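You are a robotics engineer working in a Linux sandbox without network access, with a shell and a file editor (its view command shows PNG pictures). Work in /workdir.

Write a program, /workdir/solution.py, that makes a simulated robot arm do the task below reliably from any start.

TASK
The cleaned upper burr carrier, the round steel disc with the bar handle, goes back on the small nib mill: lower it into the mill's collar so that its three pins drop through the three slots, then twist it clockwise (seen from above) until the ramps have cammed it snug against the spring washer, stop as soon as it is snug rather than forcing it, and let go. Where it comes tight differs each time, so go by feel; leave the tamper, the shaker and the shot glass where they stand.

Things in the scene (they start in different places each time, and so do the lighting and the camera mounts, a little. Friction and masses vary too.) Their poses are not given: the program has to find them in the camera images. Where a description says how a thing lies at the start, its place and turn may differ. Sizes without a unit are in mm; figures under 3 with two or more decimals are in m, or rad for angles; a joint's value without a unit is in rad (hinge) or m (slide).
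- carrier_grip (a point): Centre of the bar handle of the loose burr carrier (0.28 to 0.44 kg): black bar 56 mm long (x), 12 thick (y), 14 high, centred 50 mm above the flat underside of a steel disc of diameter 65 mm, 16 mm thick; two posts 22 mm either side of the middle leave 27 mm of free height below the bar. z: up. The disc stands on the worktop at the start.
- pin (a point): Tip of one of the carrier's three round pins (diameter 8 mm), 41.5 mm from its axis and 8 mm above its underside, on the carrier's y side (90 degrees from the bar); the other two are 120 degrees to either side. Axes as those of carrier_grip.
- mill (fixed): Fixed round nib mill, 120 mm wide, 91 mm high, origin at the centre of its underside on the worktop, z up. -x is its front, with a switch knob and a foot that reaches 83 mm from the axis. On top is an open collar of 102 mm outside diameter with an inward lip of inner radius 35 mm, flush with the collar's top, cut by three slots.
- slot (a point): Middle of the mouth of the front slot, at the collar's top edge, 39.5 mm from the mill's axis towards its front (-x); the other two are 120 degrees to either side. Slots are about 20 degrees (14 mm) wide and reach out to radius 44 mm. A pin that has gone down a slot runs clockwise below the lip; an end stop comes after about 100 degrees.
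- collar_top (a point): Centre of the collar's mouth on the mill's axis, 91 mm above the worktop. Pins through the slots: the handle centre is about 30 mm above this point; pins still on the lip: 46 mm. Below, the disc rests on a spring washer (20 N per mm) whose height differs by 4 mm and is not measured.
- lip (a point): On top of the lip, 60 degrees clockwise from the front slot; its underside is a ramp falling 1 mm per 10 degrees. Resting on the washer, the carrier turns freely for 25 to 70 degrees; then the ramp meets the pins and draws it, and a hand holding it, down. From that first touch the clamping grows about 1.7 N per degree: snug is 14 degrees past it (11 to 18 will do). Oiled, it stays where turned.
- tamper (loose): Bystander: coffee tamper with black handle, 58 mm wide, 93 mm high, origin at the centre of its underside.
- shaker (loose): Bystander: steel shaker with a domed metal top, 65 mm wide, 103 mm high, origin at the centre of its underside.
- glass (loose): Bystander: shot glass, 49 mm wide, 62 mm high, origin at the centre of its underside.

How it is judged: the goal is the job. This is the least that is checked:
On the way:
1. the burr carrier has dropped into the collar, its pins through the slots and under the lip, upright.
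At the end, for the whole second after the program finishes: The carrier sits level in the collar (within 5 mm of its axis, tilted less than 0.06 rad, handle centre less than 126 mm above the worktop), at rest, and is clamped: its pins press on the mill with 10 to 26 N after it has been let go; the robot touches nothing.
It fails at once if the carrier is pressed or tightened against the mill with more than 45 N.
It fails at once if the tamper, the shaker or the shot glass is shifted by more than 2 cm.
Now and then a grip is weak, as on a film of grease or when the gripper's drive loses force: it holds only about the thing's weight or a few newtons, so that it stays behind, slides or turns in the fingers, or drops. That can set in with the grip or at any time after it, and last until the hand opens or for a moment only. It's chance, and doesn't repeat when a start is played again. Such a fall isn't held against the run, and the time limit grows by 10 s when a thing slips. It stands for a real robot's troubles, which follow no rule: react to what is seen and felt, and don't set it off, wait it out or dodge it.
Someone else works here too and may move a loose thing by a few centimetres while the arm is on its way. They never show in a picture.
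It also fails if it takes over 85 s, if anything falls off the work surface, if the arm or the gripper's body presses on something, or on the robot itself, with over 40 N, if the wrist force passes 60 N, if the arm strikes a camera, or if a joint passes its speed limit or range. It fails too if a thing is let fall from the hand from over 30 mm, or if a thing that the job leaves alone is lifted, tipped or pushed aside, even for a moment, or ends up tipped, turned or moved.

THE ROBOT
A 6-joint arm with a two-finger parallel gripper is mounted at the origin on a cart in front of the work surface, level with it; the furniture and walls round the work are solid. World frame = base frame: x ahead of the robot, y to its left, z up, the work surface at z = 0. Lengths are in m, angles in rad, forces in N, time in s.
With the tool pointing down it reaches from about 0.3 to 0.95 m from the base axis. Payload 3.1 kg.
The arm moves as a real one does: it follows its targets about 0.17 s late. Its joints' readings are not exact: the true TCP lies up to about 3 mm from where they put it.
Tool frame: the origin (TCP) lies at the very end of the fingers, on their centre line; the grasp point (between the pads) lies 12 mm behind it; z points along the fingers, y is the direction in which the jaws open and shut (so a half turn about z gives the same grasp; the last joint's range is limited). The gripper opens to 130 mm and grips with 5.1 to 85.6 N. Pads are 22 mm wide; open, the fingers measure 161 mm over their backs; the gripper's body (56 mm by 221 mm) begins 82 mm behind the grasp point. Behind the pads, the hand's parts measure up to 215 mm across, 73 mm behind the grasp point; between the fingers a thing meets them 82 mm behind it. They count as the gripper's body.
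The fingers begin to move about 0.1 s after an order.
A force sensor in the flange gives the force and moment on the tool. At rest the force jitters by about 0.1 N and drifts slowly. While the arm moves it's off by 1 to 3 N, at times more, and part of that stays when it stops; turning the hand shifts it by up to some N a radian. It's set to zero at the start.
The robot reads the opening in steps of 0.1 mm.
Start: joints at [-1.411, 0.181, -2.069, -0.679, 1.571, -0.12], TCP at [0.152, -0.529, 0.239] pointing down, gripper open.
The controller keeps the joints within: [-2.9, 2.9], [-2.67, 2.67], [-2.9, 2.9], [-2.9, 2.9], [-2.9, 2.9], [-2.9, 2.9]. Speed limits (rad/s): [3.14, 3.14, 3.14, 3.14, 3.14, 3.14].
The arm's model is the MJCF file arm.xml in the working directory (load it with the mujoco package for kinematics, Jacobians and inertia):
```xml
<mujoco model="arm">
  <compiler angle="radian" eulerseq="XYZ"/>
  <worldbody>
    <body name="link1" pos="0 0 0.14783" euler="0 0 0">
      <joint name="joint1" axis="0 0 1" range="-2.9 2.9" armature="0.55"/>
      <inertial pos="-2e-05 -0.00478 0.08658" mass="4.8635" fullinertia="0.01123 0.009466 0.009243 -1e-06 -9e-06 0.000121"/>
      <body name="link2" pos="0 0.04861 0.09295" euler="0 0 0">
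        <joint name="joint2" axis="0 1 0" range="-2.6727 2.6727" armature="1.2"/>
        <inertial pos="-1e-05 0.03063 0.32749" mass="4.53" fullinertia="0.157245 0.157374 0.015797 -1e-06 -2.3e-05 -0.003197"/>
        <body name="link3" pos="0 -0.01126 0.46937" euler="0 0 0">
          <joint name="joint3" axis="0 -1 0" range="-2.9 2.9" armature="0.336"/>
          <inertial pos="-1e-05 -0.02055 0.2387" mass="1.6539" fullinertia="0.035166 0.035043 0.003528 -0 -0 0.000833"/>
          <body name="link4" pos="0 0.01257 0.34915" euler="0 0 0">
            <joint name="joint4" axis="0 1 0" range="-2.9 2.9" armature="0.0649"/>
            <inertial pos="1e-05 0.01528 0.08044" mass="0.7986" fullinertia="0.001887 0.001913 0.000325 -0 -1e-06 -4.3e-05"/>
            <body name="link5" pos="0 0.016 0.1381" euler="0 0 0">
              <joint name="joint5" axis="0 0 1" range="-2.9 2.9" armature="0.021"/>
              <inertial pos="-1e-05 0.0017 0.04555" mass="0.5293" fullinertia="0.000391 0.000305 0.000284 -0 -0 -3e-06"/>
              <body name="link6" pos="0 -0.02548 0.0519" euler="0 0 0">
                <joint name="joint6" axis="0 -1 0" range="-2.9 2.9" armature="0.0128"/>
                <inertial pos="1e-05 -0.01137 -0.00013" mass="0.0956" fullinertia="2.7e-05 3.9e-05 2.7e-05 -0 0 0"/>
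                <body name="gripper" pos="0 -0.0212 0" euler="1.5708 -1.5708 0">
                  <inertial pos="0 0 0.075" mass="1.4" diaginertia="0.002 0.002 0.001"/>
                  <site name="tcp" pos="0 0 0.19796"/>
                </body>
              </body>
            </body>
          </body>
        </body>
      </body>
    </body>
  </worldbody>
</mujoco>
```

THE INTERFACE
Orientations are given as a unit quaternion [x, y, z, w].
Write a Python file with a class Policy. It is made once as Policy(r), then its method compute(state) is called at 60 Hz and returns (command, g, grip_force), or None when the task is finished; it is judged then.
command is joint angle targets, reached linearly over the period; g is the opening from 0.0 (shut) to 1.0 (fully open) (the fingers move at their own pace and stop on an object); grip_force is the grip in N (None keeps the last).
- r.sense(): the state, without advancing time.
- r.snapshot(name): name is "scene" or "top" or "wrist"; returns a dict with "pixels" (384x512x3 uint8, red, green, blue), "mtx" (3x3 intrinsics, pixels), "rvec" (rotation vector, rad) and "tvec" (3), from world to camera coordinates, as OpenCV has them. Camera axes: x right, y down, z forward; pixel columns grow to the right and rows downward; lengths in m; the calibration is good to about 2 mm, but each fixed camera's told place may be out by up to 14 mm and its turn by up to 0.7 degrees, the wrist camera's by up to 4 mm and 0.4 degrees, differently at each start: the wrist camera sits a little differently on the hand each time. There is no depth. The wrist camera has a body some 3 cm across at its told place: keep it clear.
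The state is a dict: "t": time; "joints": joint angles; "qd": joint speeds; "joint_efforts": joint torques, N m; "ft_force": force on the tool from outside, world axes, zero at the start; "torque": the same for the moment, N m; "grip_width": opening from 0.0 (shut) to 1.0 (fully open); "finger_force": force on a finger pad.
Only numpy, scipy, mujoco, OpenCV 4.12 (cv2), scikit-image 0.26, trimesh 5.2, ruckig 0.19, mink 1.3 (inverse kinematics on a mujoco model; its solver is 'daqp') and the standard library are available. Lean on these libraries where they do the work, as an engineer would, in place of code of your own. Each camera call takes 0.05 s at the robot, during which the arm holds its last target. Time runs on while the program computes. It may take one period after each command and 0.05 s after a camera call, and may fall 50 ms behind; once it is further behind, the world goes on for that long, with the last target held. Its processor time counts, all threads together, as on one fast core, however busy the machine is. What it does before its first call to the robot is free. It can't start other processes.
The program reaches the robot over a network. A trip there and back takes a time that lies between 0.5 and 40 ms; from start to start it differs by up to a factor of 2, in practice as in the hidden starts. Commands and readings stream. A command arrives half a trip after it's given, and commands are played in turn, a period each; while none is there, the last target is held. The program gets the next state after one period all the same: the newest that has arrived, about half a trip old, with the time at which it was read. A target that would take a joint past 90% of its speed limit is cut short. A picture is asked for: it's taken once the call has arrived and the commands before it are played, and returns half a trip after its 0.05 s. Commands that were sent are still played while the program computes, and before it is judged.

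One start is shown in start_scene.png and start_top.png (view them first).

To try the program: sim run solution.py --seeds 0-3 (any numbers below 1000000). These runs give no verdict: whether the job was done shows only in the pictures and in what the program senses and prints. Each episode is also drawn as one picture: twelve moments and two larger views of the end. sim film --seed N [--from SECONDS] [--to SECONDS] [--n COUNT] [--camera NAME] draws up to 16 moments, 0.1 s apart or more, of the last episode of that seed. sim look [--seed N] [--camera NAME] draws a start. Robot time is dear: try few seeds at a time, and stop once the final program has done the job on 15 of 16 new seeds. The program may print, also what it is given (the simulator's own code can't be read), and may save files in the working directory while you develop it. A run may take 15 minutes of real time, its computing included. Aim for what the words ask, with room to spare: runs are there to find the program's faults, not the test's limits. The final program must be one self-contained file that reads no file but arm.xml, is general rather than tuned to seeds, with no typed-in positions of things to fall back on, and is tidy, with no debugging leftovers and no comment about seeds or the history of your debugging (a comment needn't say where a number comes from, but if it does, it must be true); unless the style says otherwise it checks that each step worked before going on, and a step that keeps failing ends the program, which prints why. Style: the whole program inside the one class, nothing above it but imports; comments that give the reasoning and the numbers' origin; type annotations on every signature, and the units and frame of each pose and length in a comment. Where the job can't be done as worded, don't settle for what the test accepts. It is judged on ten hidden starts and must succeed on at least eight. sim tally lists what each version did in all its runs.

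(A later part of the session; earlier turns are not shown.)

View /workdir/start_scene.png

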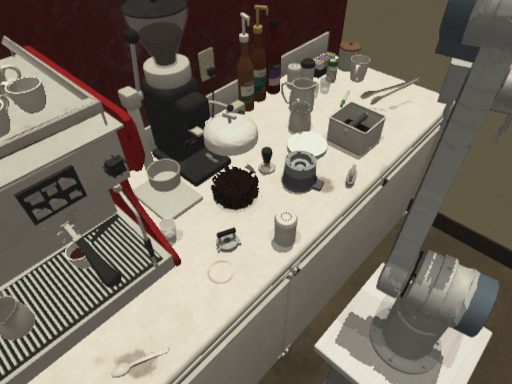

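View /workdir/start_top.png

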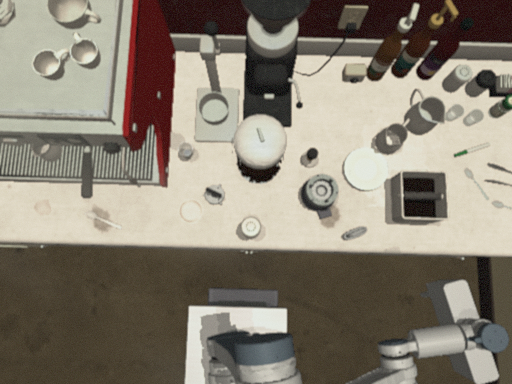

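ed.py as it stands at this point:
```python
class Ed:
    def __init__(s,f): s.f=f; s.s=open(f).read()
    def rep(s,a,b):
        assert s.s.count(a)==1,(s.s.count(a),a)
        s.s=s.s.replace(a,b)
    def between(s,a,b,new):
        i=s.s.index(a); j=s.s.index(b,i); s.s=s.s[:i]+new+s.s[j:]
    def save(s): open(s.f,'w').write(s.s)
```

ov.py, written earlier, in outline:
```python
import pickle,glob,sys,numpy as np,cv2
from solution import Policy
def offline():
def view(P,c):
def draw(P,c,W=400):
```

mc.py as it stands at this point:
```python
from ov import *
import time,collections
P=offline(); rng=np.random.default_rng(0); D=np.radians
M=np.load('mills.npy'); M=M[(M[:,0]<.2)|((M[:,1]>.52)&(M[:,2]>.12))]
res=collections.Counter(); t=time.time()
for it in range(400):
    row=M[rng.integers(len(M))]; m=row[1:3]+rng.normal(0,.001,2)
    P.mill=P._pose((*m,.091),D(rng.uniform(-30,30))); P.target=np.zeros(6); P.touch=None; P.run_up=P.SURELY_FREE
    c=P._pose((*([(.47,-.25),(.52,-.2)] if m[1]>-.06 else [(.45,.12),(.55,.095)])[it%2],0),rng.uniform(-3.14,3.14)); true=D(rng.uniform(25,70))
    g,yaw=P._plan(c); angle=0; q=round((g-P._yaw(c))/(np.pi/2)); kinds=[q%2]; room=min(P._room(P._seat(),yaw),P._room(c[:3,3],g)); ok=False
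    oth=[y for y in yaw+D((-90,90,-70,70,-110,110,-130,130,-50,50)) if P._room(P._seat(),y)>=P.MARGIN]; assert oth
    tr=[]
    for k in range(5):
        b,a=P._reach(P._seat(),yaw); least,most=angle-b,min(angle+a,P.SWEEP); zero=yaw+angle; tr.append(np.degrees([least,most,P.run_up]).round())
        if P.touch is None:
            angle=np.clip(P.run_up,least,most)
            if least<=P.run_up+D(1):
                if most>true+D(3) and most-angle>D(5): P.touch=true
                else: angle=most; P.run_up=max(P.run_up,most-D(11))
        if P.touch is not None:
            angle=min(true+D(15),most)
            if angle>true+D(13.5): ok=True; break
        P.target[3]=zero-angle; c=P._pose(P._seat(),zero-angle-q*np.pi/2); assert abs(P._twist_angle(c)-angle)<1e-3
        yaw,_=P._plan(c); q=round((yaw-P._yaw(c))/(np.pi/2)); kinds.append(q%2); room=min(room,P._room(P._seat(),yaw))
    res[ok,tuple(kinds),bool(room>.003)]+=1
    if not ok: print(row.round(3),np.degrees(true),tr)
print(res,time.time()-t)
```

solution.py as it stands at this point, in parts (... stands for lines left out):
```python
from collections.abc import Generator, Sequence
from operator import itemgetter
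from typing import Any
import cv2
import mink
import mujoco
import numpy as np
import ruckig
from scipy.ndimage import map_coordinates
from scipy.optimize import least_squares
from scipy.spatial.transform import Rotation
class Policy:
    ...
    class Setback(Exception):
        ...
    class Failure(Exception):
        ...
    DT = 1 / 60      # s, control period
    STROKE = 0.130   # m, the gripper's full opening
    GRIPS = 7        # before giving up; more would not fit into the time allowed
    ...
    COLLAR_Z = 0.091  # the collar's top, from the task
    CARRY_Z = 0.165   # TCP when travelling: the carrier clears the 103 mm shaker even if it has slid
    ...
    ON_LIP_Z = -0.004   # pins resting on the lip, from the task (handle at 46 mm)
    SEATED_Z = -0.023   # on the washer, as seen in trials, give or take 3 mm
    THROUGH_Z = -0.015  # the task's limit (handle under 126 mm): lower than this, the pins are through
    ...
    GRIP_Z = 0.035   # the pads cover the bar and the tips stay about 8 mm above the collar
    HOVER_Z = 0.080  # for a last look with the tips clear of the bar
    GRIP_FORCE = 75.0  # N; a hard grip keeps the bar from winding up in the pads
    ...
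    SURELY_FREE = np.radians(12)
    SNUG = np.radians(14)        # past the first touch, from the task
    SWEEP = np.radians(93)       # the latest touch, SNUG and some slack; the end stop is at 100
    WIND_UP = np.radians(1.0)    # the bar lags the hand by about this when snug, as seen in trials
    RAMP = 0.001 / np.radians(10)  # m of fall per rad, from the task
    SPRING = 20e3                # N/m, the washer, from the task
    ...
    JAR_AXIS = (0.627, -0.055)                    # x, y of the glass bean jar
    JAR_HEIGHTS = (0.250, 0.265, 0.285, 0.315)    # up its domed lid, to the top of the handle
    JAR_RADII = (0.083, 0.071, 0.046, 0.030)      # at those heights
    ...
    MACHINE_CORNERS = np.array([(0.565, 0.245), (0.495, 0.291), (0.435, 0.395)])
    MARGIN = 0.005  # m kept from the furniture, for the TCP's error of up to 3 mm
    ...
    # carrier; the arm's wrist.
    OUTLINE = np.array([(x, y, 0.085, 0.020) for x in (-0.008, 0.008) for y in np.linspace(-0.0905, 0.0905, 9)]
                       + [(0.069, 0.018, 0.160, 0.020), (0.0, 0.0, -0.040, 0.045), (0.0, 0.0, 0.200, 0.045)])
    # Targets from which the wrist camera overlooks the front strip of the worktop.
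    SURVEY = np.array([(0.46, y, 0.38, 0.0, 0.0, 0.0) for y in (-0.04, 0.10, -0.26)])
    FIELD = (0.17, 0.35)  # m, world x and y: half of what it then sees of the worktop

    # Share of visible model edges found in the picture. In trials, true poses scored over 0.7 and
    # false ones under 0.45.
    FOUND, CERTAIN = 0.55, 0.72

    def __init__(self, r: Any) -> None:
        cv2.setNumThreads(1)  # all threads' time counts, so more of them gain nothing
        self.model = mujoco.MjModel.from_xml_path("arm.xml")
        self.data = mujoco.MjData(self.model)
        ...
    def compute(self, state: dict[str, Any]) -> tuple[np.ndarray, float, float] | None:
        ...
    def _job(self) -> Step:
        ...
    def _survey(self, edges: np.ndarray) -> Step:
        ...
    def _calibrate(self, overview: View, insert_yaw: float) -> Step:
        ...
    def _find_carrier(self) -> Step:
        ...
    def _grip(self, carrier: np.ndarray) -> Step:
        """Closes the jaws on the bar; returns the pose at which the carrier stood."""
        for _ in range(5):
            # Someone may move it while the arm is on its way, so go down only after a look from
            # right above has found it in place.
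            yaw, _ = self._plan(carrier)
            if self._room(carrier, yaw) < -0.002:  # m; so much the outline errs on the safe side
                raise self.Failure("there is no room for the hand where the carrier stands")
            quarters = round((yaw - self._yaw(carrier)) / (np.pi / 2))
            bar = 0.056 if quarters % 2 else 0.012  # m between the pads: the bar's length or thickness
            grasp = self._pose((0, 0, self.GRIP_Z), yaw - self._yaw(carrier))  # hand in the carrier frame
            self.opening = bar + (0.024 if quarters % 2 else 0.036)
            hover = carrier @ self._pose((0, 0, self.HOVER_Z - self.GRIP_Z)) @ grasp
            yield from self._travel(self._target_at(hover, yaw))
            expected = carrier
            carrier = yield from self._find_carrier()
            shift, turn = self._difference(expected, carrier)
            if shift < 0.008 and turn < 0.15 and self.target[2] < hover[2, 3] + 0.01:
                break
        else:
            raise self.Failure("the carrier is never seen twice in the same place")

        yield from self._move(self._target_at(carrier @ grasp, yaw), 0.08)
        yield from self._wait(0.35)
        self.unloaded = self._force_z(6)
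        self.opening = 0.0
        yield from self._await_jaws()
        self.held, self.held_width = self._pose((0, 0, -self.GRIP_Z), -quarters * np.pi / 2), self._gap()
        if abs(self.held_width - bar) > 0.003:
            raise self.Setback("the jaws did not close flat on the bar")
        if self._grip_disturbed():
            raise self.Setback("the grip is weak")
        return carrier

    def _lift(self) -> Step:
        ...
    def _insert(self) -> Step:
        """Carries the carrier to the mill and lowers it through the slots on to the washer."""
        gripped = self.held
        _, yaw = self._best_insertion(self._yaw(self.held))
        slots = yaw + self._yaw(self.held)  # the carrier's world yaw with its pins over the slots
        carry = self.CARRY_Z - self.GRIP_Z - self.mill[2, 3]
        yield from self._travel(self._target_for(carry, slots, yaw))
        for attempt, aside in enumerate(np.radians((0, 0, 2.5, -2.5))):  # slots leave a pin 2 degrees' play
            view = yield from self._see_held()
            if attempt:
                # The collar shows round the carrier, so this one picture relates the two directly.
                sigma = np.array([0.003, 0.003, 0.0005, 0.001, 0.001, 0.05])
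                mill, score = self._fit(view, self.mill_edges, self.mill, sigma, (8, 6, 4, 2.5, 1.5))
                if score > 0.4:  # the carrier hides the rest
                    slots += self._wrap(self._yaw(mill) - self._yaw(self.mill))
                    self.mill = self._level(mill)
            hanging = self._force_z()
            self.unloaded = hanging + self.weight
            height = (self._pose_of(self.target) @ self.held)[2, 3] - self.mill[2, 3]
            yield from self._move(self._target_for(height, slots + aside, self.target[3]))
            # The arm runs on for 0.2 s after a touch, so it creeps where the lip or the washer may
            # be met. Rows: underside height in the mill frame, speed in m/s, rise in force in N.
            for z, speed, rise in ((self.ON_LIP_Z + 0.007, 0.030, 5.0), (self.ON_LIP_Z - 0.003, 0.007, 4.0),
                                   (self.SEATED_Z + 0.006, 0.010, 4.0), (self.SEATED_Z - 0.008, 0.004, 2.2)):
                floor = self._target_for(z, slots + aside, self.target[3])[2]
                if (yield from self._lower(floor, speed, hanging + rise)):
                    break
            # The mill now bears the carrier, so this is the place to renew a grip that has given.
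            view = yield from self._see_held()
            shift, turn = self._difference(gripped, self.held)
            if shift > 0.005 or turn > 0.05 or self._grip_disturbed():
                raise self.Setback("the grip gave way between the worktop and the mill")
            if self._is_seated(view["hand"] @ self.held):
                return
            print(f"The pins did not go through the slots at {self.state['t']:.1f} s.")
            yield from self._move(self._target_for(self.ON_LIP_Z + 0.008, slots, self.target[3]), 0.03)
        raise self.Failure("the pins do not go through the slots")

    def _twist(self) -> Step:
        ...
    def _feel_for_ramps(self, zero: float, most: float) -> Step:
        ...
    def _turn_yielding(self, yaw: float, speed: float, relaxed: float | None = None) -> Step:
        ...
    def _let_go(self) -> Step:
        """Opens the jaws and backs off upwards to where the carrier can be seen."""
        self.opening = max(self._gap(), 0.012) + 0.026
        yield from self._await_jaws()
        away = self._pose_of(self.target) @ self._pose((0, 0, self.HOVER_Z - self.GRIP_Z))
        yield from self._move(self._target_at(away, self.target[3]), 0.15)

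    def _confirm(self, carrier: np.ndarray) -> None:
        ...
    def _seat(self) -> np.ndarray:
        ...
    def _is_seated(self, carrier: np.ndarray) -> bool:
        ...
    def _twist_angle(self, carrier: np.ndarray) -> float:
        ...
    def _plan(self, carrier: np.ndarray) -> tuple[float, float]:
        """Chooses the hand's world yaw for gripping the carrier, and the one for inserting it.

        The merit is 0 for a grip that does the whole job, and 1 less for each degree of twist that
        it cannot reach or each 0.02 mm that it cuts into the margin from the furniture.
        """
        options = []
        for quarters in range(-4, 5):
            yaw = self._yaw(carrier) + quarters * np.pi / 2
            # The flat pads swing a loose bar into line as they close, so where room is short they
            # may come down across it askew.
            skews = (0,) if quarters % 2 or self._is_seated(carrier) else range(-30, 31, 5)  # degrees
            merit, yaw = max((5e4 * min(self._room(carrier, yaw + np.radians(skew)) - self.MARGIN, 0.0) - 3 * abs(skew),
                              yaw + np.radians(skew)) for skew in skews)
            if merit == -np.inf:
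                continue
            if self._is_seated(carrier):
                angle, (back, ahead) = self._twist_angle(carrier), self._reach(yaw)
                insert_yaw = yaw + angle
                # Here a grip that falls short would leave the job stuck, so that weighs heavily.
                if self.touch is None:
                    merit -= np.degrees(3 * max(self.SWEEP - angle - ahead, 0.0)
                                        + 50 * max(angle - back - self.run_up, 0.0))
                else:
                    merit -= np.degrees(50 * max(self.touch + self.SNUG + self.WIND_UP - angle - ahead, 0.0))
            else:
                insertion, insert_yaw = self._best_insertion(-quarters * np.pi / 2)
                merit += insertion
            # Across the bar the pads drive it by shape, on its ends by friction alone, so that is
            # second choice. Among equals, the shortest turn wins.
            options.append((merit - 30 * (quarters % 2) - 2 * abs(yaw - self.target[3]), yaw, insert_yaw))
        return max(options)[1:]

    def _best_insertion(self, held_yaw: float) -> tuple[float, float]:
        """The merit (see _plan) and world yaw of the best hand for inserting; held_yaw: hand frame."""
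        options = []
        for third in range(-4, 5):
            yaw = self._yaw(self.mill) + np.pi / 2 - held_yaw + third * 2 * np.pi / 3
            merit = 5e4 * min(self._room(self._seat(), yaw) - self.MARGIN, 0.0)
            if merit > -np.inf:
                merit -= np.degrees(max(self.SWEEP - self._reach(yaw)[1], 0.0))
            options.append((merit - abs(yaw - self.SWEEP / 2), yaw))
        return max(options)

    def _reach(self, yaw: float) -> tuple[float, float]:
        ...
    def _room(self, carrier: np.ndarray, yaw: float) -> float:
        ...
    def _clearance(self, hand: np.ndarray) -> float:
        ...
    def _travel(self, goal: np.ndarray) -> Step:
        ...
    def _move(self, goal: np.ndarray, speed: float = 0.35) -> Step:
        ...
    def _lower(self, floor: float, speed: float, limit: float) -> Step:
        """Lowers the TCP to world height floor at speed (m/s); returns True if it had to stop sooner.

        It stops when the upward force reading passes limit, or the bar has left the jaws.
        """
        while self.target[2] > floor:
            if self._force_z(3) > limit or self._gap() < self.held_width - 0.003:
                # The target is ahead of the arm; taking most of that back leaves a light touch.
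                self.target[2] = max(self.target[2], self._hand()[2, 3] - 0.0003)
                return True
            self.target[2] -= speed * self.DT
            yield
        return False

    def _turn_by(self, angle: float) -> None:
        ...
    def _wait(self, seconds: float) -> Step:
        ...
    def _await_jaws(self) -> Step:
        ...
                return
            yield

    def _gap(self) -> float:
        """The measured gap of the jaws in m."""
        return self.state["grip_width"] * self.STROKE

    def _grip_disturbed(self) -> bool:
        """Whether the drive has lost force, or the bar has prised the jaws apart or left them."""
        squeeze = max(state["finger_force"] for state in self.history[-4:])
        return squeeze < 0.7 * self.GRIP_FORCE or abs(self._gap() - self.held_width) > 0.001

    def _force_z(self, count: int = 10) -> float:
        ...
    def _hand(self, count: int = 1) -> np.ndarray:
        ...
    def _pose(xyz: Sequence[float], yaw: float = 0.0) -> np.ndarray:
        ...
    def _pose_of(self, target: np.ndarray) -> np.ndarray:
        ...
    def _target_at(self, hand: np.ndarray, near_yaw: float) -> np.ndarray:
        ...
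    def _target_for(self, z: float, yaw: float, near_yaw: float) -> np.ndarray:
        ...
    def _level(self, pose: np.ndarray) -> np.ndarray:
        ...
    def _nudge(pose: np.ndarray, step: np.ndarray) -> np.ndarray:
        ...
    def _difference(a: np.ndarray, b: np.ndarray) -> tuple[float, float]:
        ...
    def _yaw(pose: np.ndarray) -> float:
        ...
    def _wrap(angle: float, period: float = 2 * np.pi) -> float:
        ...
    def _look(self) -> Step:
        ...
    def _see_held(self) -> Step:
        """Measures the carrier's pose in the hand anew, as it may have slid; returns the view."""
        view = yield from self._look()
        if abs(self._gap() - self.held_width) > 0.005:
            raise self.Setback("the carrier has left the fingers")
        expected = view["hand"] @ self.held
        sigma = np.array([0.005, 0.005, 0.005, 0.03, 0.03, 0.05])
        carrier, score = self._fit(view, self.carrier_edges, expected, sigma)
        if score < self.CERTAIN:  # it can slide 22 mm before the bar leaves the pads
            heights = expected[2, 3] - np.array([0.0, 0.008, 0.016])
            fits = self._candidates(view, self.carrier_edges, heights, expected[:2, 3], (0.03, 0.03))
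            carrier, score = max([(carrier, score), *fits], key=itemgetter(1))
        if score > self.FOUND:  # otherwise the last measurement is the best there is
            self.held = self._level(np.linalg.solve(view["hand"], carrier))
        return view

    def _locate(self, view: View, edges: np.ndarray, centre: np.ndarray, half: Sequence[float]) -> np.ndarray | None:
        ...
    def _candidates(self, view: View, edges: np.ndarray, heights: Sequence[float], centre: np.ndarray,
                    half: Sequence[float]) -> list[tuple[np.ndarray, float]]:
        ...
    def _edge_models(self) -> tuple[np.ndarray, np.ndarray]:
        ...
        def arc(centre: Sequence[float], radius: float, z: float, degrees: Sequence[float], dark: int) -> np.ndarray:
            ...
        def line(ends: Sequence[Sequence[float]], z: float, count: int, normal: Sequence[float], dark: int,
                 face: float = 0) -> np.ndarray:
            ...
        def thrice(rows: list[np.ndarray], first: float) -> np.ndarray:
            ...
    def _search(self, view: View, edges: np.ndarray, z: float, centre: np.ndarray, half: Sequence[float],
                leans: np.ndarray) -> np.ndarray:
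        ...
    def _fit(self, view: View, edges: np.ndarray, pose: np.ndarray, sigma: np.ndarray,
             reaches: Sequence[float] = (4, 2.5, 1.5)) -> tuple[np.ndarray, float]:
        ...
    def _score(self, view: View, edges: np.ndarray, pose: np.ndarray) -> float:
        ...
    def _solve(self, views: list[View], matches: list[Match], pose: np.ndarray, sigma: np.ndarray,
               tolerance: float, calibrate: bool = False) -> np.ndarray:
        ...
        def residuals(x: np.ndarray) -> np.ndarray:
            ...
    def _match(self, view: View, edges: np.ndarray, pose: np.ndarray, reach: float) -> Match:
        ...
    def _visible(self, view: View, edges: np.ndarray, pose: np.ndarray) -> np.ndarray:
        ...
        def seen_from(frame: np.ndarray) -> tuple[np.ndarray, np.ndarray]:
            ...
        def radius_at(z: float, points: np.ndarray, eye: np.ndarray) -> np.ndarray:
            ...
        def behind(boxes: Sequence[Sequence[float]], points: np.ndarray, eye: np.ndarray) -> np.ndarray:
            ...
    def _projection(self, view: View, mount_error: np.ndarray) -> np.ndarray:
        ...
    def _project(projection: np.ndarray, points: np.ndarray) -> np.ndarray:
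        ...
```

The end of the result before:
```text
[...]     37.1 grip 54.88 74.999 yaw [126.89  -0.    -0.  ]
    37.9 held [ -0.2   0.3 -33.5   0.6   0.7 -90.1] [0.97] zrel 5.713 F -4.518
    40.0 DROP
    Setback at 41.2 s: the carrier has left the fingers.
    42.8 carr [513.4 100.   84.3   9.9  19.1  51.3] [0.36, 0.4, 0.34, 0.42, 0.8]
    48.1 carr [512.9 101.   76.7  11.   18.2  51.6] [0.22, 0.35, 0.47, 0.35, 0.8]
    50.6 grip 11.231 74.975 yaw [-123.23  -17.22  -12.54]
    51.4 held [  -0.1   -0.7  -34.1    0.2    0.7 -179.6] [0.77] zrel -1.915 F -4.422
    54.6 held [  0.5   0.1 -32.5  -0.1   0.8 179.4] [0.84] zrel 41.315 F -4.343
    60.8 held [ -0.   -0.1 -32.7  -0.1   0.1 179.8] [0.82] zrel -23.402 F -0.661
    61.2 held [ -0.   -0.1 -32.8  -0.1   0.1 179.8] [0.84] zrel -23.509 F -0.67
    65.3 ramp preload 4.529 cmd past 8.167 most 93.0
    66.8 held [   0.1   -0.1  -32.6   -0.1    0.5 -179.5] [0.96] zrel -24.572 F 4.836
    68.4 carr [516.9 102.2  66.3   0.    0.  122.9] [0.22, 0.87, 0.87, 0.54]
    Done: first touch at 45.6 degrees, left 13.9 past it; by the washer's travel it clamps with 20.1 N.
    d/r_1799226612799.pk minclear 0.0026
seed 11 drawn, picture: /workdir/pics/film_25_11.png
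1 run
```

```bash
cd /workdir; python - <<'E'
from ed import Ed
e=Ed('solution.py')
e.rep("self.opening = bar + (0.024 if quarters % 2 else 0.036)","self.opening = bar + (0.016 if quarters % 2 else 0.036)  # hardly wider than the pins reach")
e.rep("self.opening = max(self._gap(), 0.012) + 0.026","self.opening = max(self._gap() + 0.016, 0.038)  # m; 8 mm or more each side of the bar")
e.rep("# m; so much the outline errs on the safe side","# m; within the TCP's error it may still fit")
e.rep('''In trials, true poses scored over 0.7 and
    # false ones under 0.45.''','''In trials good fits scored 0.7 or more,
    # and fits to other objects under 0.45.''')
e.rep("or self._gap() < self.held_width - 0.003:","or self._empty():")
e.rep("        if abs(self._gap() - self.held_width) > 0.005:\n","        if self._empty():\n")
e.rep('''    def _grip_disturbed(self)''','''    def _empty(self) -> bool:
        """Whether the jaws have closed to under half the bar's thickness."""
        return self._gap() < 0.006

    def _grip_disturbed(self)''')
e.rep("self._best_insertion(self._yaw(self.held))","self._best_insertion(self._yaw(self.held), self.target[3])")
e.rep("self._best_insertion(-quarters * np.pi / 2)","self._best_insertion(-quarters * np.pi / 2, yaw)")
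e.rep('''    def _best_insertion(self, held_yaw: float) -> tuple[float, float]:
        """The merit (see _plan) and world yaw of the best hand for inserting; held_yaw: hand frame."""
''','''    def _best_insertion(self, held_yaw: float, from_yaw: float) -> tuple[float, float]:
        """The merit (see _plan) and the world yaw of the best hand for inserting.

        held_yaw is the carrier's yaw in the hand frame, from_yaw the hand's world yaw at the grip.
        """
''')
e.rep("options.append((merit - abs(yaw - self.SWEEP / 2), yaw))","options.append((merit - 5 * abs(yaw - from_yaw), yaw))  # turning keeps it longer in the air")
e.rep("- 2 * abs(yaw - self.target[3]), yaw, insert_yaw","- 5 * abs(yaw - self.target[3]), yaw, insert_yaw")
e.rep("Among equals, the shortest turn wins.","Long turns cost time.")
e.save()
E
sed -i 's/P._reach(P._seat(),yaw)/P._reach(yaw)/; s/P._room(c\[:3,3\],g)/P._room(c,g)/; s/range(400)/range(250)/' mc.py; python mc.py
python - <<'E'
from ov import *
P=offline(); c=pickle.load(open(sorted(glob.glob('d/r_*'))[-1],'rb'))[0][0]; v=view(P,c)
print(P._fit(v,P.carrier_edges,P._pose((2,2,0)),np.ones(6)*.01)[1])
E
sed -n 1,480p solution.py; awk 'length>120' solution.py
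```

```text
0.0
from collections.abc import Generator, Sequence
from operator import itemgetter
from typing import Any

import cv2
import mink
import mujoco
import numpy as np
import ruckig
from scipy.ndimage import map_coordinates
from scipy.optimize import least_squares
from scipy.spatial.transform import Rotation


class Policy:
    """Puts the burr carrier back into the mill and twists it snug.

    The wrist camera finds both parts by matching models of their edges. Its mount is calibrated on
    the mill, so that the mill and the held carrier share one set of errors and these cancel. The
    twist goes by feel: the moment about the vertical shows where the ramps first meet the pins.

    Units are m, rad, N, N m and s unless a comment says otherwise. A "pose" is a 4x4 matrix in the
    world frame unless a comment says otherwise. The other frames, all with z up when level, are:
      hand     the tool frame turned half round about its x: origin at the TCP, jaws along y
      carrier  origin in the middle of the underside, x along the bar, one pin on +y
      mill     origin at collar_top, one slot on -x
    A "target" is the hand frame in the world as (x, y, z, yaw, pitch, roll), its yaw not wrapped.
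    The steps are generators; each yield lets one control period pass.
    """

    class Setback(Exception):
        """A step failed in a way that letting go, looking and gripping afresh may cure."""

    class Failure(Exception):
        """The job cannot be finished."""

    Step = Generator[None, None, Any]
    View = dict[str, Any]           # one wrist picture and the poses it was taken from, see _look
    Match = tuple[np.ndarray, ...]  # model edge points paired with picture edges, see _match

    DT = 1 / 60      # s, control period
    STROKE = 0.130   # m, the gripper's full opening
    GRIPS = 7        # before giving up; more would not fit into the time allowed

    # Heights in m, world frame.
    COLLAR_Z = 0.091  # the collar's top, from the task
    CARRY_Z = 0.165   # TCP when travelling: the carrier clears the 103 mm shaker even if it has slid
    # Heights in m of the carrier's underside in the mill frame.
    ON_LIP_Z = -0.004   # pins resting on the lip, from the task (handle at 46 mm)
    SEATED_Z = -0.023   # on the washer, as seen in trials, give or take 3 mm
    THROUGH_Z = -0.015  # the task's limit (handle under 126 mm): lower than this, the pins are through
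    # Heights in m of the TCP in the carrier frame; the bar spans 43 to 57 mm.
    GRIP_Z = 0.035   # the pads cover the bar and the tips stay about 8 mm above the collar
    HOVER_Z = 0.080  # for a last look with the tips clear of the bar
    GRIP_FORCE = 75.0  # N; a hard grip keeps the bar from winding up in the pads

    # Twist angles in rad, clockwise from the slots. The task has the first touch at 25 to 70 degrees.
    SURELY_FREE = np.radians(12)
    SNUG = np.radians(14)        # past the first touch, from the task
    SWEEP = np.radians(93)       # the latest touch, SNUG and some slack; the end stop is at 100
    WIND_UP = np.radians(1.0)    # the bar lags the hand by about this when snug, as seen in trials
    RAMP = 0.001 / np.radians(10)  # m of fall per rad, from the task
    SPRING = 20e3                # N/m, the washer, from the task

    # Fixed furniture that the 221 mm wide hand must keep out of; m, world frame. Triangulated from
    # pictures; the jar's outline was then refined by touching it with the gripper's body.
    JAR_AXIS = (0.627, -0.055)                    # x, y of the glass bean jar
    JAR_HEIGHTS = (0.250, 0.265, 0.285, 0.315)    # up its domed lid, to the top of the handle
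    JAR_RADII = (0.083, 0.071, 0.046, 0.030)      # at those heights
    # The espresso machine fills all beyond these corners (least x, least y): its body, its steam
    # wand and its portafilter's handle.
    MACHINE_CORNERS = np.array([(0.565, 0.245), (0.495, 0.291), (0.435, 0.395)])
    MARGIN = 0.005  # m kept from the furniture, for the TCP's error of up to 3 mm
    # The hand as upright cylinders (x, y, lowest z, radius) in m, hand frame: the gripper's body,
    # whose corners those touches showed to be round; the wrist camera; the fingers and the
    # carrier; the arm's wrist.
    OUTLINE = np.array([(x, y, 0.085, 0.020) for x in (-0.008, 0.008) for y in np.linspace(-0.0905, 0.0905, 9)]
                       + [(0.069, 0.018, 0.160, 0.020), (0.0, 0.0, -0.040, 0.045), (0.0, 0.0, 0.200, 0.045)])
    # Targets from which the wrist camera overlooks the front strip of the worktop.
    SURVEY = np.array([(0.46, y, 0.38, 0.0, 0.0, 0.0) for y in (-0.04, 0.10, -0.26)])
    FIELD = (0.17, 0.35)  # m, world x and y: half of what it then sees of the worktop

    # Share of visible model edges found in the picture. In trials good fits scored 0.7 or more,
    # and fits to other objects under 0.45.
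    FOUND, CERTAIN = 0.55, 0.72

    def __init__(self, r: Any) -> None:
        cv2.setNumThreads(1)  # all threads' time counts, so more of them gain nothing
        self.model = mujoco.MjModel.from_xml_path("arm.xml")
        self.data = mujoco.MjData(self.model)
        self.ik = mink.Configuration(self.model)
        self.ik_task = mink.FrameTask("tcp", "site", position_cost=1.0, orientation_cost=1.0)
        self.mill_edges, self.carrier_edges = self._edge_models()
        # The wrist camera's true mount against the told one, camera frame: shift (m), rotation
        # vector (rad), and the relative error of the focal length.
        self.mount_error = np.zeros(7)
        self.mill = np.eye(4)     # pose of the mill, once found
        self.held = np.eye(4)     # pose of the gripped carrier in the hand frame
        self.held_width = 0.0     # m, the jaws' gap on the bar
        self.unloaded = 0.0       # N, world z: the force reading with nothing hanging on the hand
        self.weight = 3.5         # N, the middle of the task's range until it has been weighed
        # What is known of the twist; it outlasts a change of grip. Angles clockwise from the slots.
        self.run_up = self.SURELY_FREE   # from here on the ramps are still to be felt for
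        self.touch: float | None = None  # where they were first felt
        self.clamping = 0.0              # N on the pins, by the washer's travel

        self.robot = r
        self.state = r.sense()
        self.history = [self.state]
        self.ik.update(np.array(self.state["joints"]))
        self.target = self._target_at(self._hand(), 0.0)
        self.opening = self.STROKE  # m, ordered gap of the jaws
        self.steps = self._job()

    def compute(self, state: dict[str, Any]) -> tuple[np.ndarray, float, float] | None:
        """Advances the job by one period and turns its target into joint angles."""
        self.state = state
        self.history = self.history[-29:] + [state]
        try:
            next(self.steps)
        except StopIteration:
            return None
        except self.Failure as why:
            print(f"Giving up: {why}.")
            return None
        yaw, pitch, roll = self.target[3:]
        tool = mink.SO3.from_rpy_radians(roll + np.pi, pitch, yaw)
        self.ik_task.set_target(mink.SE3.from_rotation_and_translation(tool, self.target[:3]))
        for _ in range(2):  # the target moves little in a period, so two Newton steps converge
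            self.ik.integrate_inplace(mink.solve_ik(self.ik, [self.ik_task], 1.0, "daqp", 1e-8, limits=[]), 1.0)
        return self.ik.q.copy(), self.opening / self.STROKE, self.GRIP_FORCE

    # ---------------------------------------------------------------- the job

    def _job(self) -> Step:
        """The whole task. After any setback it carries on from wherever the carrier is then seen."""
        self.mill, overview = yield from self._survey(self.mill_edges)
        carrier, carrier_view = self._locate(overview, self.carrier_edges, self.target[:2], self.FIELD), overview
        if carrier is None:
            carrier, carrier_view = yield from self._survey(self.carrier_edges)
        yield from self._calibrate(overview, self._plan(carrier)[1])
        better = self._locate(carrier_view, self.carrier_edges, carrier[:2, 3], (0.02, 0.02))  # now calibrated
        carrier = carrier if better is None else better

        for _ in range(self.GRIPS):
            try:
                carrier = yield from self._grip(carrier)
                if not self._is_seated(carrier):
                    yield from self._lift()
                    yield from self._insert()
                snug = yield from self._twist()
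                yield from self._let_go()
                carrier = yield from self._find_carrier()
                if snug:
                    self._confirm(carrier)
                    return
                print(f"No room to turn further at {self.state['t']:.1f} s: changing grip.")
            except self.Setback as why:
                print(f"Setback at {self.state['t']:.1f} s: {why}.")
                yield from self._let_go()
                carrier = yield from self._find_carrier()
                # What was felt through a failing grip is not to be trusted. The carrier may be up
                # to 18 degrees tight, and feeling the ramps takes a free run of 7 before them.
                self.run_up, self.touch = self.SURELY_FREE, None
                if self._is_seated(carrier):
                    self.run_up = max(self.SURELY_FREE, self._twist_angle(carrier) - np.radians(18 + 7))
        raise self.Failure(f"the carrier is not snug after {self.GRIPS} grips")

    def _survey(self, edges: np.ndarray) -> Step:
        """Looks along the worktop for a part; returns its pose and the view that showed it."""
        for target in self.SURVEY:
            yield from self._travel(target)
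            view = yield from self._look()
            pose = self._locate(view, edges, target[:2], self.FIELD)
            if pose is not None:
                return pose, view
        raise self.Failure("the mill is not in sight" if edges is self.mill_edges
                           else "the carrier is not in sight, or does not stand handle up")

    def _calibrate(self, overview: View, insert_yaw: float) -> Step:
        """Finds the mill's pose and the camera's mount error together.

        The mount error turns with the hand and the mill does not, so pictures about a quarter turn
        apart separate the two; the distant overview tells a tilt of the camera from a shift.
        """
        views, matches = [overview], [self._match(overview, self.mill_edges, self.mill, 1.5)]
        others = [yaw for yaw in insert_yaw + np.radians((-90, 90, -70, 70, -110, 110, -130, 130, -50, 50))
                  if self._room(self._seat(), yaw) >= self.MARGIN]
        for yaw in (*others[:1], insert_yaw, *others[1:]):
            yield from self._travel(np.r_[self.mill[:2, 3], self.CARRY_Z, yaw, 0.0, 0.0])
            view = yield from self._look()
            pose = self._locate(view, self.mill_edges, self.mill[:2, 3], (0.03, 0.03))
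            if pose is not None:
                # The collar repeats every third of a turn: name its slots alike in all views.
                change = self._yaw(pose) - self._yaw(self.mill)
                pose = pose @ self._pose((0, 0, 0), self._wrap(change, 2 * np.pi / 3) - change)
                views.append(view)
                matches.append(self._match(view, self.mill_edges, pose, 1.5))
            if len(views) == 3:
                break
        else:
            raise self.Failure("the mill cannot be made out from close by")
        # Height and tilt are known but for the joints' errors (3 mm at the TCP, from the task).
        sigma = np.array([0.01, 0.01, 0.002, 0.003, 0.003, 0.1])
        prior = self._pose((*self.mill[:2, 3], self.COLLAR_Z), self._yaw(self.mill))
        for tolerance in (4.0, 0.4):  # pixels: first pull the views together, then shed stray edges
            self.mill = self._level(self._solve(views, matches, prior, sigma, tolerance, calibrate=True))
        if min(self._score(view, self.mill_edges, self.mill) for view in views[1:]) < self.FOUND:
            raise self.Failure("the pictures of the mill do not agree with each other")

    def _find_carrier(self) -> Step:
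        """Returns the carrier's pose, looking first below the hand and then ever more widely."""
        for half in (0.06, 0.14):  # m, half the side of the square searched
            view = yield from self._look()
            carrier = self._locate(view, self.carrier_edges, self.target[:2], (half, half))
            if carrier is not None:
                return carrier
            yield from self._move(np.r_[self.target[:2], 0.24, self.target[3], 0.0, 0.0])
        carrier, _ = yield from self._survey(self.carrier_edges)
        return carrier

    def _grip(self, carrier: np.ndarray) -> Step:
        """Closes the jaws on the bar; returns the pose at which the carrier stood."""
        for _ in range(5):
            # Someone may move it while the arm is on its way, so go down only after a look from
            # right above has found it in place.
            yaw, _ = self._plan(carrier)
            if self._room(carrier, yaw) < -0.002:  # m; within the TCP's error it may still fit
                raise self.Failure("there is no room for the hand where the carrier stands")
            quarters = round((yaw - self._yaw(carrier)) / (np.pi / 2))
            bar = 0.056 if quarters % 2 else 0.012  # m between the pads: the bar's length or thickness
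            grasp = self._pose((0, 0, self.GRIP_Z), yaw - self._yaw(carrier))  # hand in the carrier frame
            self.opening = bar + (0.016 if quarters % 2 else 0.036)  # hardly wider than the pins reach
            hover = carrier @ self._pose((0, 0, self.HOVER_Z - self.GRIP_Z)) @ grasp
            yield from self._travel(self._target_at(hover, yaw))
            expected = carrier
            carrier = yield from self._find_carrier()
            shift, turn = self._difference(expected, carrier)
            if shift < 0.008 and turn < 0.15 and self.target[2] < hover[2, 3] + 0.01:
                break
        else:
            raise self.Failure("the carrier is never seen twice in the same place")

        yield from self._move(self._target_at(carrier @ grasp, yaw), 0.08)
        yield from self._wait(0.35)
        self.unloaded = self._force_z(6)
        self.opening = 0.0
        yield from self._await_jaws()
        self.held, self.held_width = self._pose((0, 0, -self.GRIP_Z), -quarters * np.pi / 2), self._gap()
        if abs(self.held_width - bar) > 0.003:
            raise self.Setback("the jaws did not close flat on the bar")
        if self._grip_disturbed():
            raise self.Setback("the grip is weak")
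        return carrier

    def _lift(self) -> Step:
        """Lifts a little and goes on only if the carrier is seen and felt to have come along."""
        start, expected = self.target[2], self.held
        yield from self._move(self.target + (0, 0, 0.012, 0, 0, 0), 0.06)
        yield from self._see_held()
        weight, slid = self.unloaded - self._force_z(), expected[2, 3] - self.held[2, 3]
        # The lightest carrier weighs 2.7 N; the reading may be off by about 1 N after a move,
        # and the camera's depth by 2.5 mm.
        if weight < 1.5 or slid > 0.005 or self._grip_disturbed():
            yield from self._lower(start + max(slid, 0.0), 0.008, self._force_z() + 2.0)
            raise self.Setback("the carrier slid in the fingers when lifted")
        self.weight = float(np.clip(weight, 2.75, 4.3))  # the task's 0.28 to 0.44 kg

    def _insert(self) -> Step:
        """Carries the carrier to the mill and lowers it through the slots on to the washer."""
        gripped = self.held
        _, yaw = self._best_insertion(self._yaw(self.held), self.target[3])
        slots = yaw + self._yaw(self.held)  # the carrier's world yaw with its pins over the slots
        carry = self.CARRY_Z - self.GRIP_Z - self.mill[2, 3]
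        yield from self._travel(self._target_for(carry, slots, yaw))
        for attempt, aside in enumerate(np.radians((0, 0, 2.5, -2.5))):  # slots leave a pin 2 degrees' play
            view = yield from self._see_held()
            if attempt:
                # The collar shows round the carrier, so this one picture relates the two directly.
                sigma = np.array([0.003, 0.003, 0.0005, 0.001, 0.001, 0.05])
                mill, score = self._fit(view, self.mill_edges, self.mill, sigma, (8, 6, 4, 2.5, 1.5))
                if score > 0.4:  # the carrier hides the rest
                    slots += self._wrap(self._yaw(mill) - self._yaw(self.mill))
                    self.mill = self._level(mill)
            hanging = self._force_z()
            self.unloaded = hanging + self.weight
            height = (self._pose_of(self.target) @ self.held)[2, 3] - self.mill[2, 3]
            yield from self._move(self._target_for(height, slots + aside, self.target[3]))
            # The arm runs on for 0.2 s after a touch, so it creeps where the lip or the washer may
            # be met. Rows: underside height in the mill frame, speed in m/s, rise in force in N.
            for z, speed, rise in ((self.ON_LIP_Z + 0.007, 0.030, 5.0), (self.ON_LIP_Z - 0.003, 0.007, 4.0),
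                                   (self.SEATED_Z + 0.006, 0.010, 4.0), (self.SEATED_Z - 0.008, 0.004, 2.2)):
                floor = self._target_for(z, slots + aside, self.target[3])[2]
                if (yield from self._lower(floor, speed, hanging + rise)):
                    break
            # The mill now bears the carrier, so this is the place to renew a grip that has given.
            view = yield from self._see_held()
            shift, turn = self._difference(gripped, self.held)
            if shift > 0.005 or turn > 0.05 or self._grip_disturbed():
                raise self.Setback("the grip gave way between the worktop and the mill")
            if self._is_seated(view["hand"] @ self.held):
                return
            print(f"The pins did not go through the slots at {self.state['t']:.1f} s.")
            yield from self._move(self._target_for(self.ON_LIP_Z + 0.008, slots, self.target[3]), 0.03)
        raise self.Failure("the pins do not go through the slots")

    def _twist(self) -> Step:
        """Turns the seated carrier towards snug; returns False if the hand runs out of room first."""
        view = yield from self._see_held()
        before, carrier = self.held, view["hand"] @ self.held
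        zero = self.target[3] + self._twist_angle(carrier)  # the hand's world yaw with the pins at the slots
        back, ahead = self._reach(self.target[3])
        least, most = zero - self.target[3] - back, min(zero - self.target[3] + ahead, self.SWEEP)

        if self.touch is not None:
            relaxed = self._hand(4)[2, 3] + self.clamping / self.SPRING
        else:
            relaxed = None
            yield from self._turn_yielding(zero - np.clip(self.run_up, least, most), np.radians(16))
            if least <= self.run_up + np.radians(1):
                relaxed = yield from self._feel_for_ramps(zero, most)
        if self.touch is not None:
            goal = self.touch + self.SNUG + self.WIND_UP
            yield from self._turn_yielding(zero - min(goal, most), np.radians(6), relaxed)

        view = yield from self._see_held()
        if self._difference(before, self.held)[1] > np.radians(3):
            raise self.Setback("the carrier turned in the fingers")
        if self.touch is None:
            return False
        self.clamping = self.SPRING * (relaxed - self._hand(4)[2, 3])
        past = self._twist_angle(view["hand"] @ self.held) - self.touch
        if most < goal and past < self.SNUG - np.radians(1.5):
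            return False
        # A jolt taken for the first touch would leave only the hand holding the washer down.
        if self.clamping - (self._force_z() - self.unloaded) < 7.0:  # N; over 12 in trials
            raise self.Setback("the pins are not clamping")
        return True

    def _feel_for_ramps(self, zero: float, most: float) -> Step:
        """Turns clockwise at a fixed height, to the twist angle most at the latest, until the ramps are felt.

        zero is the hand's world yaw at twist angle 0. If they are felt, this notes the angle and
        returns the TCP's world height at which the washer bears just the carrier's weight.
        """
        log = []  # rows: measured twist angle, TCP height, upward force, moment about the vertical
        speed = np.radians(13)  # rad/s; the target is then some 6 degrees in by the time they are felt
        seconds = (self.target[3] - zero + most) / speed + 0.25  # the lagging arm arrives that much later
        for _ in range(round(seconds / self.DT)):
            self._turn_by(max(-speed * self.DT, zero - most - self.target[3]))
            yield
            if self._grip_disturbed():
                raise self.Setback("the grip gave way while turning")
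            hand = self._hand()
            log.append((zero - self._target_at(hand, self.target[3])[3], hand[2, 3],
                        self.state["ft_force"][2], self.state["torque"][2]))
            if len(log) < 36:  # the arm takes 0.3 s to get going, then 0.3 s of readings are needed
                continue
            # The readings drift as the hand turns, so compare with those of 4 to 8 degrees ago.
            rows = np.array(log[max(18, len(log) - 38):])
            _, height, force, moment = np.median(rows[:max(8, len(rows) - 18)], axis=0)
            recent = rows[-3:].mean(axis=0)
            # The moment jitters by about 0.006 N m, and on the ramps it grows by some 0.04 a degree.
            if recent[3] - moment > 0.07 or (recent[3] - moment > 0.03 and force - recent[2] > 3.0):
                calm = np.flatnonzero(np.convolve(rows[:, 3], np.ones(3) / 3, "valid") < moment + 0.008)
                # The hand's leaning on the washer has put the touch off by as much ramp as it took up.
                pressed = (force - self.unloaded) / self.SPRING
                self.touch = rows[calm[-1] + 1 if len(calm) else 0, 0] - pressed / self.RAMP
                return height + pressed
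        if most >= self.SWEEP:
            raise self.Setback("the ramps were not felt")
        # The last 4 degrees may have hidden a touch, and the next grip needs a free run of 7.
        self.run_up = max(self.run_up, most - np.radians(4 + 7))
        return None

    def _turn_yielding(self, yaw: float, speed: float, relaxed: float | None = None) -> Step:
        """Turns the hand to a world yaw at speed (rad/s) while its height yields to the force on it.

        Given relaxed, the TCP's world height with no clamping, it follows the ramps down and ends
        early rather than force the carrier.
        """
        moment = self.state["torque"][2]
        while abs(yaw - self.target[3]) > 1e-6:
            step = np.clip(yaw - self.target[3], -speed * self.DT, speed * self.DT)
            self._turn_by(step)
            # Lean on the washer with 2 N so as to stay in touch with it. The gain of 0.2 mm/s per N
            # keeps the loop calm in spite of the arm's 0.2 s delay.
            give = np.clip(0.0002 * (self._force_z(3) - self.unloaded - 2.0), -0.002, 0.002)
            self.target[2] += give * self.DT + (0.0 if relaxed is None else self.RAMP * step)
            yield
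            if self._grip_disturbed():
                raise self.Setback("the grip gave way while turning")
            # Snug took under 1 N m in trials. The task allows a clamping of 26 N at most, and the
            # washer's travel read 3 N more than a press test on the released carrier.
            if relaxed is not None and (self.state["torque"][2] - moment > 1.3
                                        or self.SPRING * (relaxed - self._hand(4)[2, 3]) > 25.0):
                return

    def _let_go(self) -> Step:
        """Opens the jaws and backs off upwards to where the carrier can be seen."""
        self.opening = max(self._gap() + 0.016, 0.038)  # m; 8 mm or more each side of the bar
        yield from self._await_jaws()
        away = self._pose_of(self.target) @ self._pose((0, 0, self.HOVER_Z - self.GRIP_Z))
        yield from self._move(self._target_at(away, self.target[3]), 0.15)

    def _confirm(self, carrier: np.ndarray) -> None:
        """Checks by its pose after letting go that the carrier has stayed seated and snug."""
        past = np.degrees(self._twist_angle(carrier) - self.touch)
        if not self._is_seated(carrier):
            raise self.Setback("the carrier is not level in the collar")
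        if not 11.0 <= past <= 18.0:  # the task's range
            raise self.Setback(f"the carrier was left {past:.1f} degrees past the first touch")
        print(f"Done: first touch at {np.degrees(self.touch):.1f} degrees, left {past:.1f} past it; "
              f"by the washer's travel it clamps with {self.clamping:.1f} N.")

    def _seat(self) -> np.ndarray:
        """The pose of the seated carrier, but for its yaw."""
        return self._pose(self.mill[:3, 3] + (0, 0, self.SEATED_Z))

    def _is_seated(self, carrier: np.ndarray) -> bool:
        """Whether a carrier at this pose is level in the collar with its pins through the slots."""
        local = np.linalg.solve(self.mill, carrier)  # mill frame
        # Limits from the task: 5 mm off the axis, 0.06 rad of tilt.
        return bool(np.hypot(*local[:2, 3]) < 0.005 and local[2, 3] < self.THROUGH_Z and local[2, 2] > np.cos(0.06))

    def _twist_angle(self, carrier: np.ndarray) -> float:
        """How far a carrier at this pose is turned clockwise from the slots, -10 to 110 degrees."""
        angle = self._yaw(self.mill) + np.pi / 2 - self._yaw(carrier)
        return self._wrap(angle - np.radians(50), 2 * np.pi / 3) + np.radians(50)

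    # ---------------------------------------------------------------- choosing the hand's yaw

    def _plan(self, carrier: np.ndarray) -> tuple[float, float]:
        """Chooses the hand's world yaw for gripping the carrier, and the one for inserting it.

        The merit is 0 for a grip that does the whole job, and 1 less for each degree of twist that
        it cannot reach or each 0.02 mm that it cuts into the margin from the furniture.
        """
        options = []
        for quarters in range(-4, 5):
            yaw = self._yaw(carrier) + quarters * np.pi / 2
            # The flat pads swing a loose bar into line as they close, so where room is short they
            # may come down across it askew.
            skews = (0,) if quarters % 2 or self._is_seated(carrier) else range(-30, 31, 5)  # degrees
            merit, yaw = max((5e4 * min(self._room(carrier, yaw + np.radians(skew)) - self.MARGIN, 0.0) - 3 * abs(skew),
                              yaw + np.radians(skew)) for skew in skews)
            if merit == -np.inf:
                continue
            if self._is_seated(carrier):
                angle, (back, ahead) = self._twist_angle(carrier), self._reach(yaw)
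                insert_yaw = yaw + angle
                # Here a grip that falls short would leave the job stuck, so that weighs heavily.
                if self.touch is None:
                    merit -= np.degrees(3 * max(self.SWEEP - angle - ahead, 0.0)
                                        + 50 * max(angle - back - self.run_up, 0.0))
                else:
                    merit -= np.degrees(50 * max(self.touch + self.SNUG + self.WIND_UP - angle - ahead, 0.0))
            else:
                insertion, insert_yaw = self._best_insertion(-quarters * np.pi / 2, yaw)
                merit += insertion
            # Across the bar the pads drive it by shape, on its ends by friction alone, so that is
            # second choice. Long turns cost time.
            options.append((merit - 30 * (quarters % 2) - 5 * abs(yaw - self.target[3]), yaw, insert_yaw))
        return max(options)[1:]

    def _best_insertion(self, held_yaw: float, from_yaw: float) -> tuple[float, float]:
        """The merit (see _plan) and the world yaw of the best hand for inserting.

        held_yaw is the carrier's yaw in the hand frame, from_yaw the hand's world yaw at the grip.
        """
        options = []
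        for third in range(-4, 5):
            yaw = self._yaw(self.mill) + np.pi / 2 - held_yaw + third * 2 * np.pi / 3
            merit = 5e4 * min(self._room(self._seat(), yaw) - self.MARGIN, 0.0)
            if merit > -np.inf:
                merit -= np.degrees(max(self.SWEEP - self._reach(yaw)[1], 0.0))
            options.append((merit - 5 * abs(yaw - from_yaw), yaw))  # turning keeps it longer in the air
        return max(options)

    def _reach(self, yaw: float) -> tuple[float, float]:
                heights = self.mill[2, 3] + np.array([self.SEATED_Z, (self.SEATED_Z + self.ON_LIP_Z) / 2, self.ON_LIP_Z])
Traceback (most recent call last):
  File "/workdir/mc.py", line 23, in <module>
    P.target[3]=zero-angle; c=P._pose(P._seat(),zero-angle-q*np.pi/2); assert abs(P._twist_angle(c)-angle)<1e-3
                              ~~~~~~~^^^^^^^^^^^^^^^^^^^^^^^^^^^^^^^^
  File "/workdir/solution.py", line 613, in _pose
    pose[:3, 3] = xyz
    ~~~~^^^^^^^
ValueError: could not broadcast input array from shape (4,4) into shape (3,)
```

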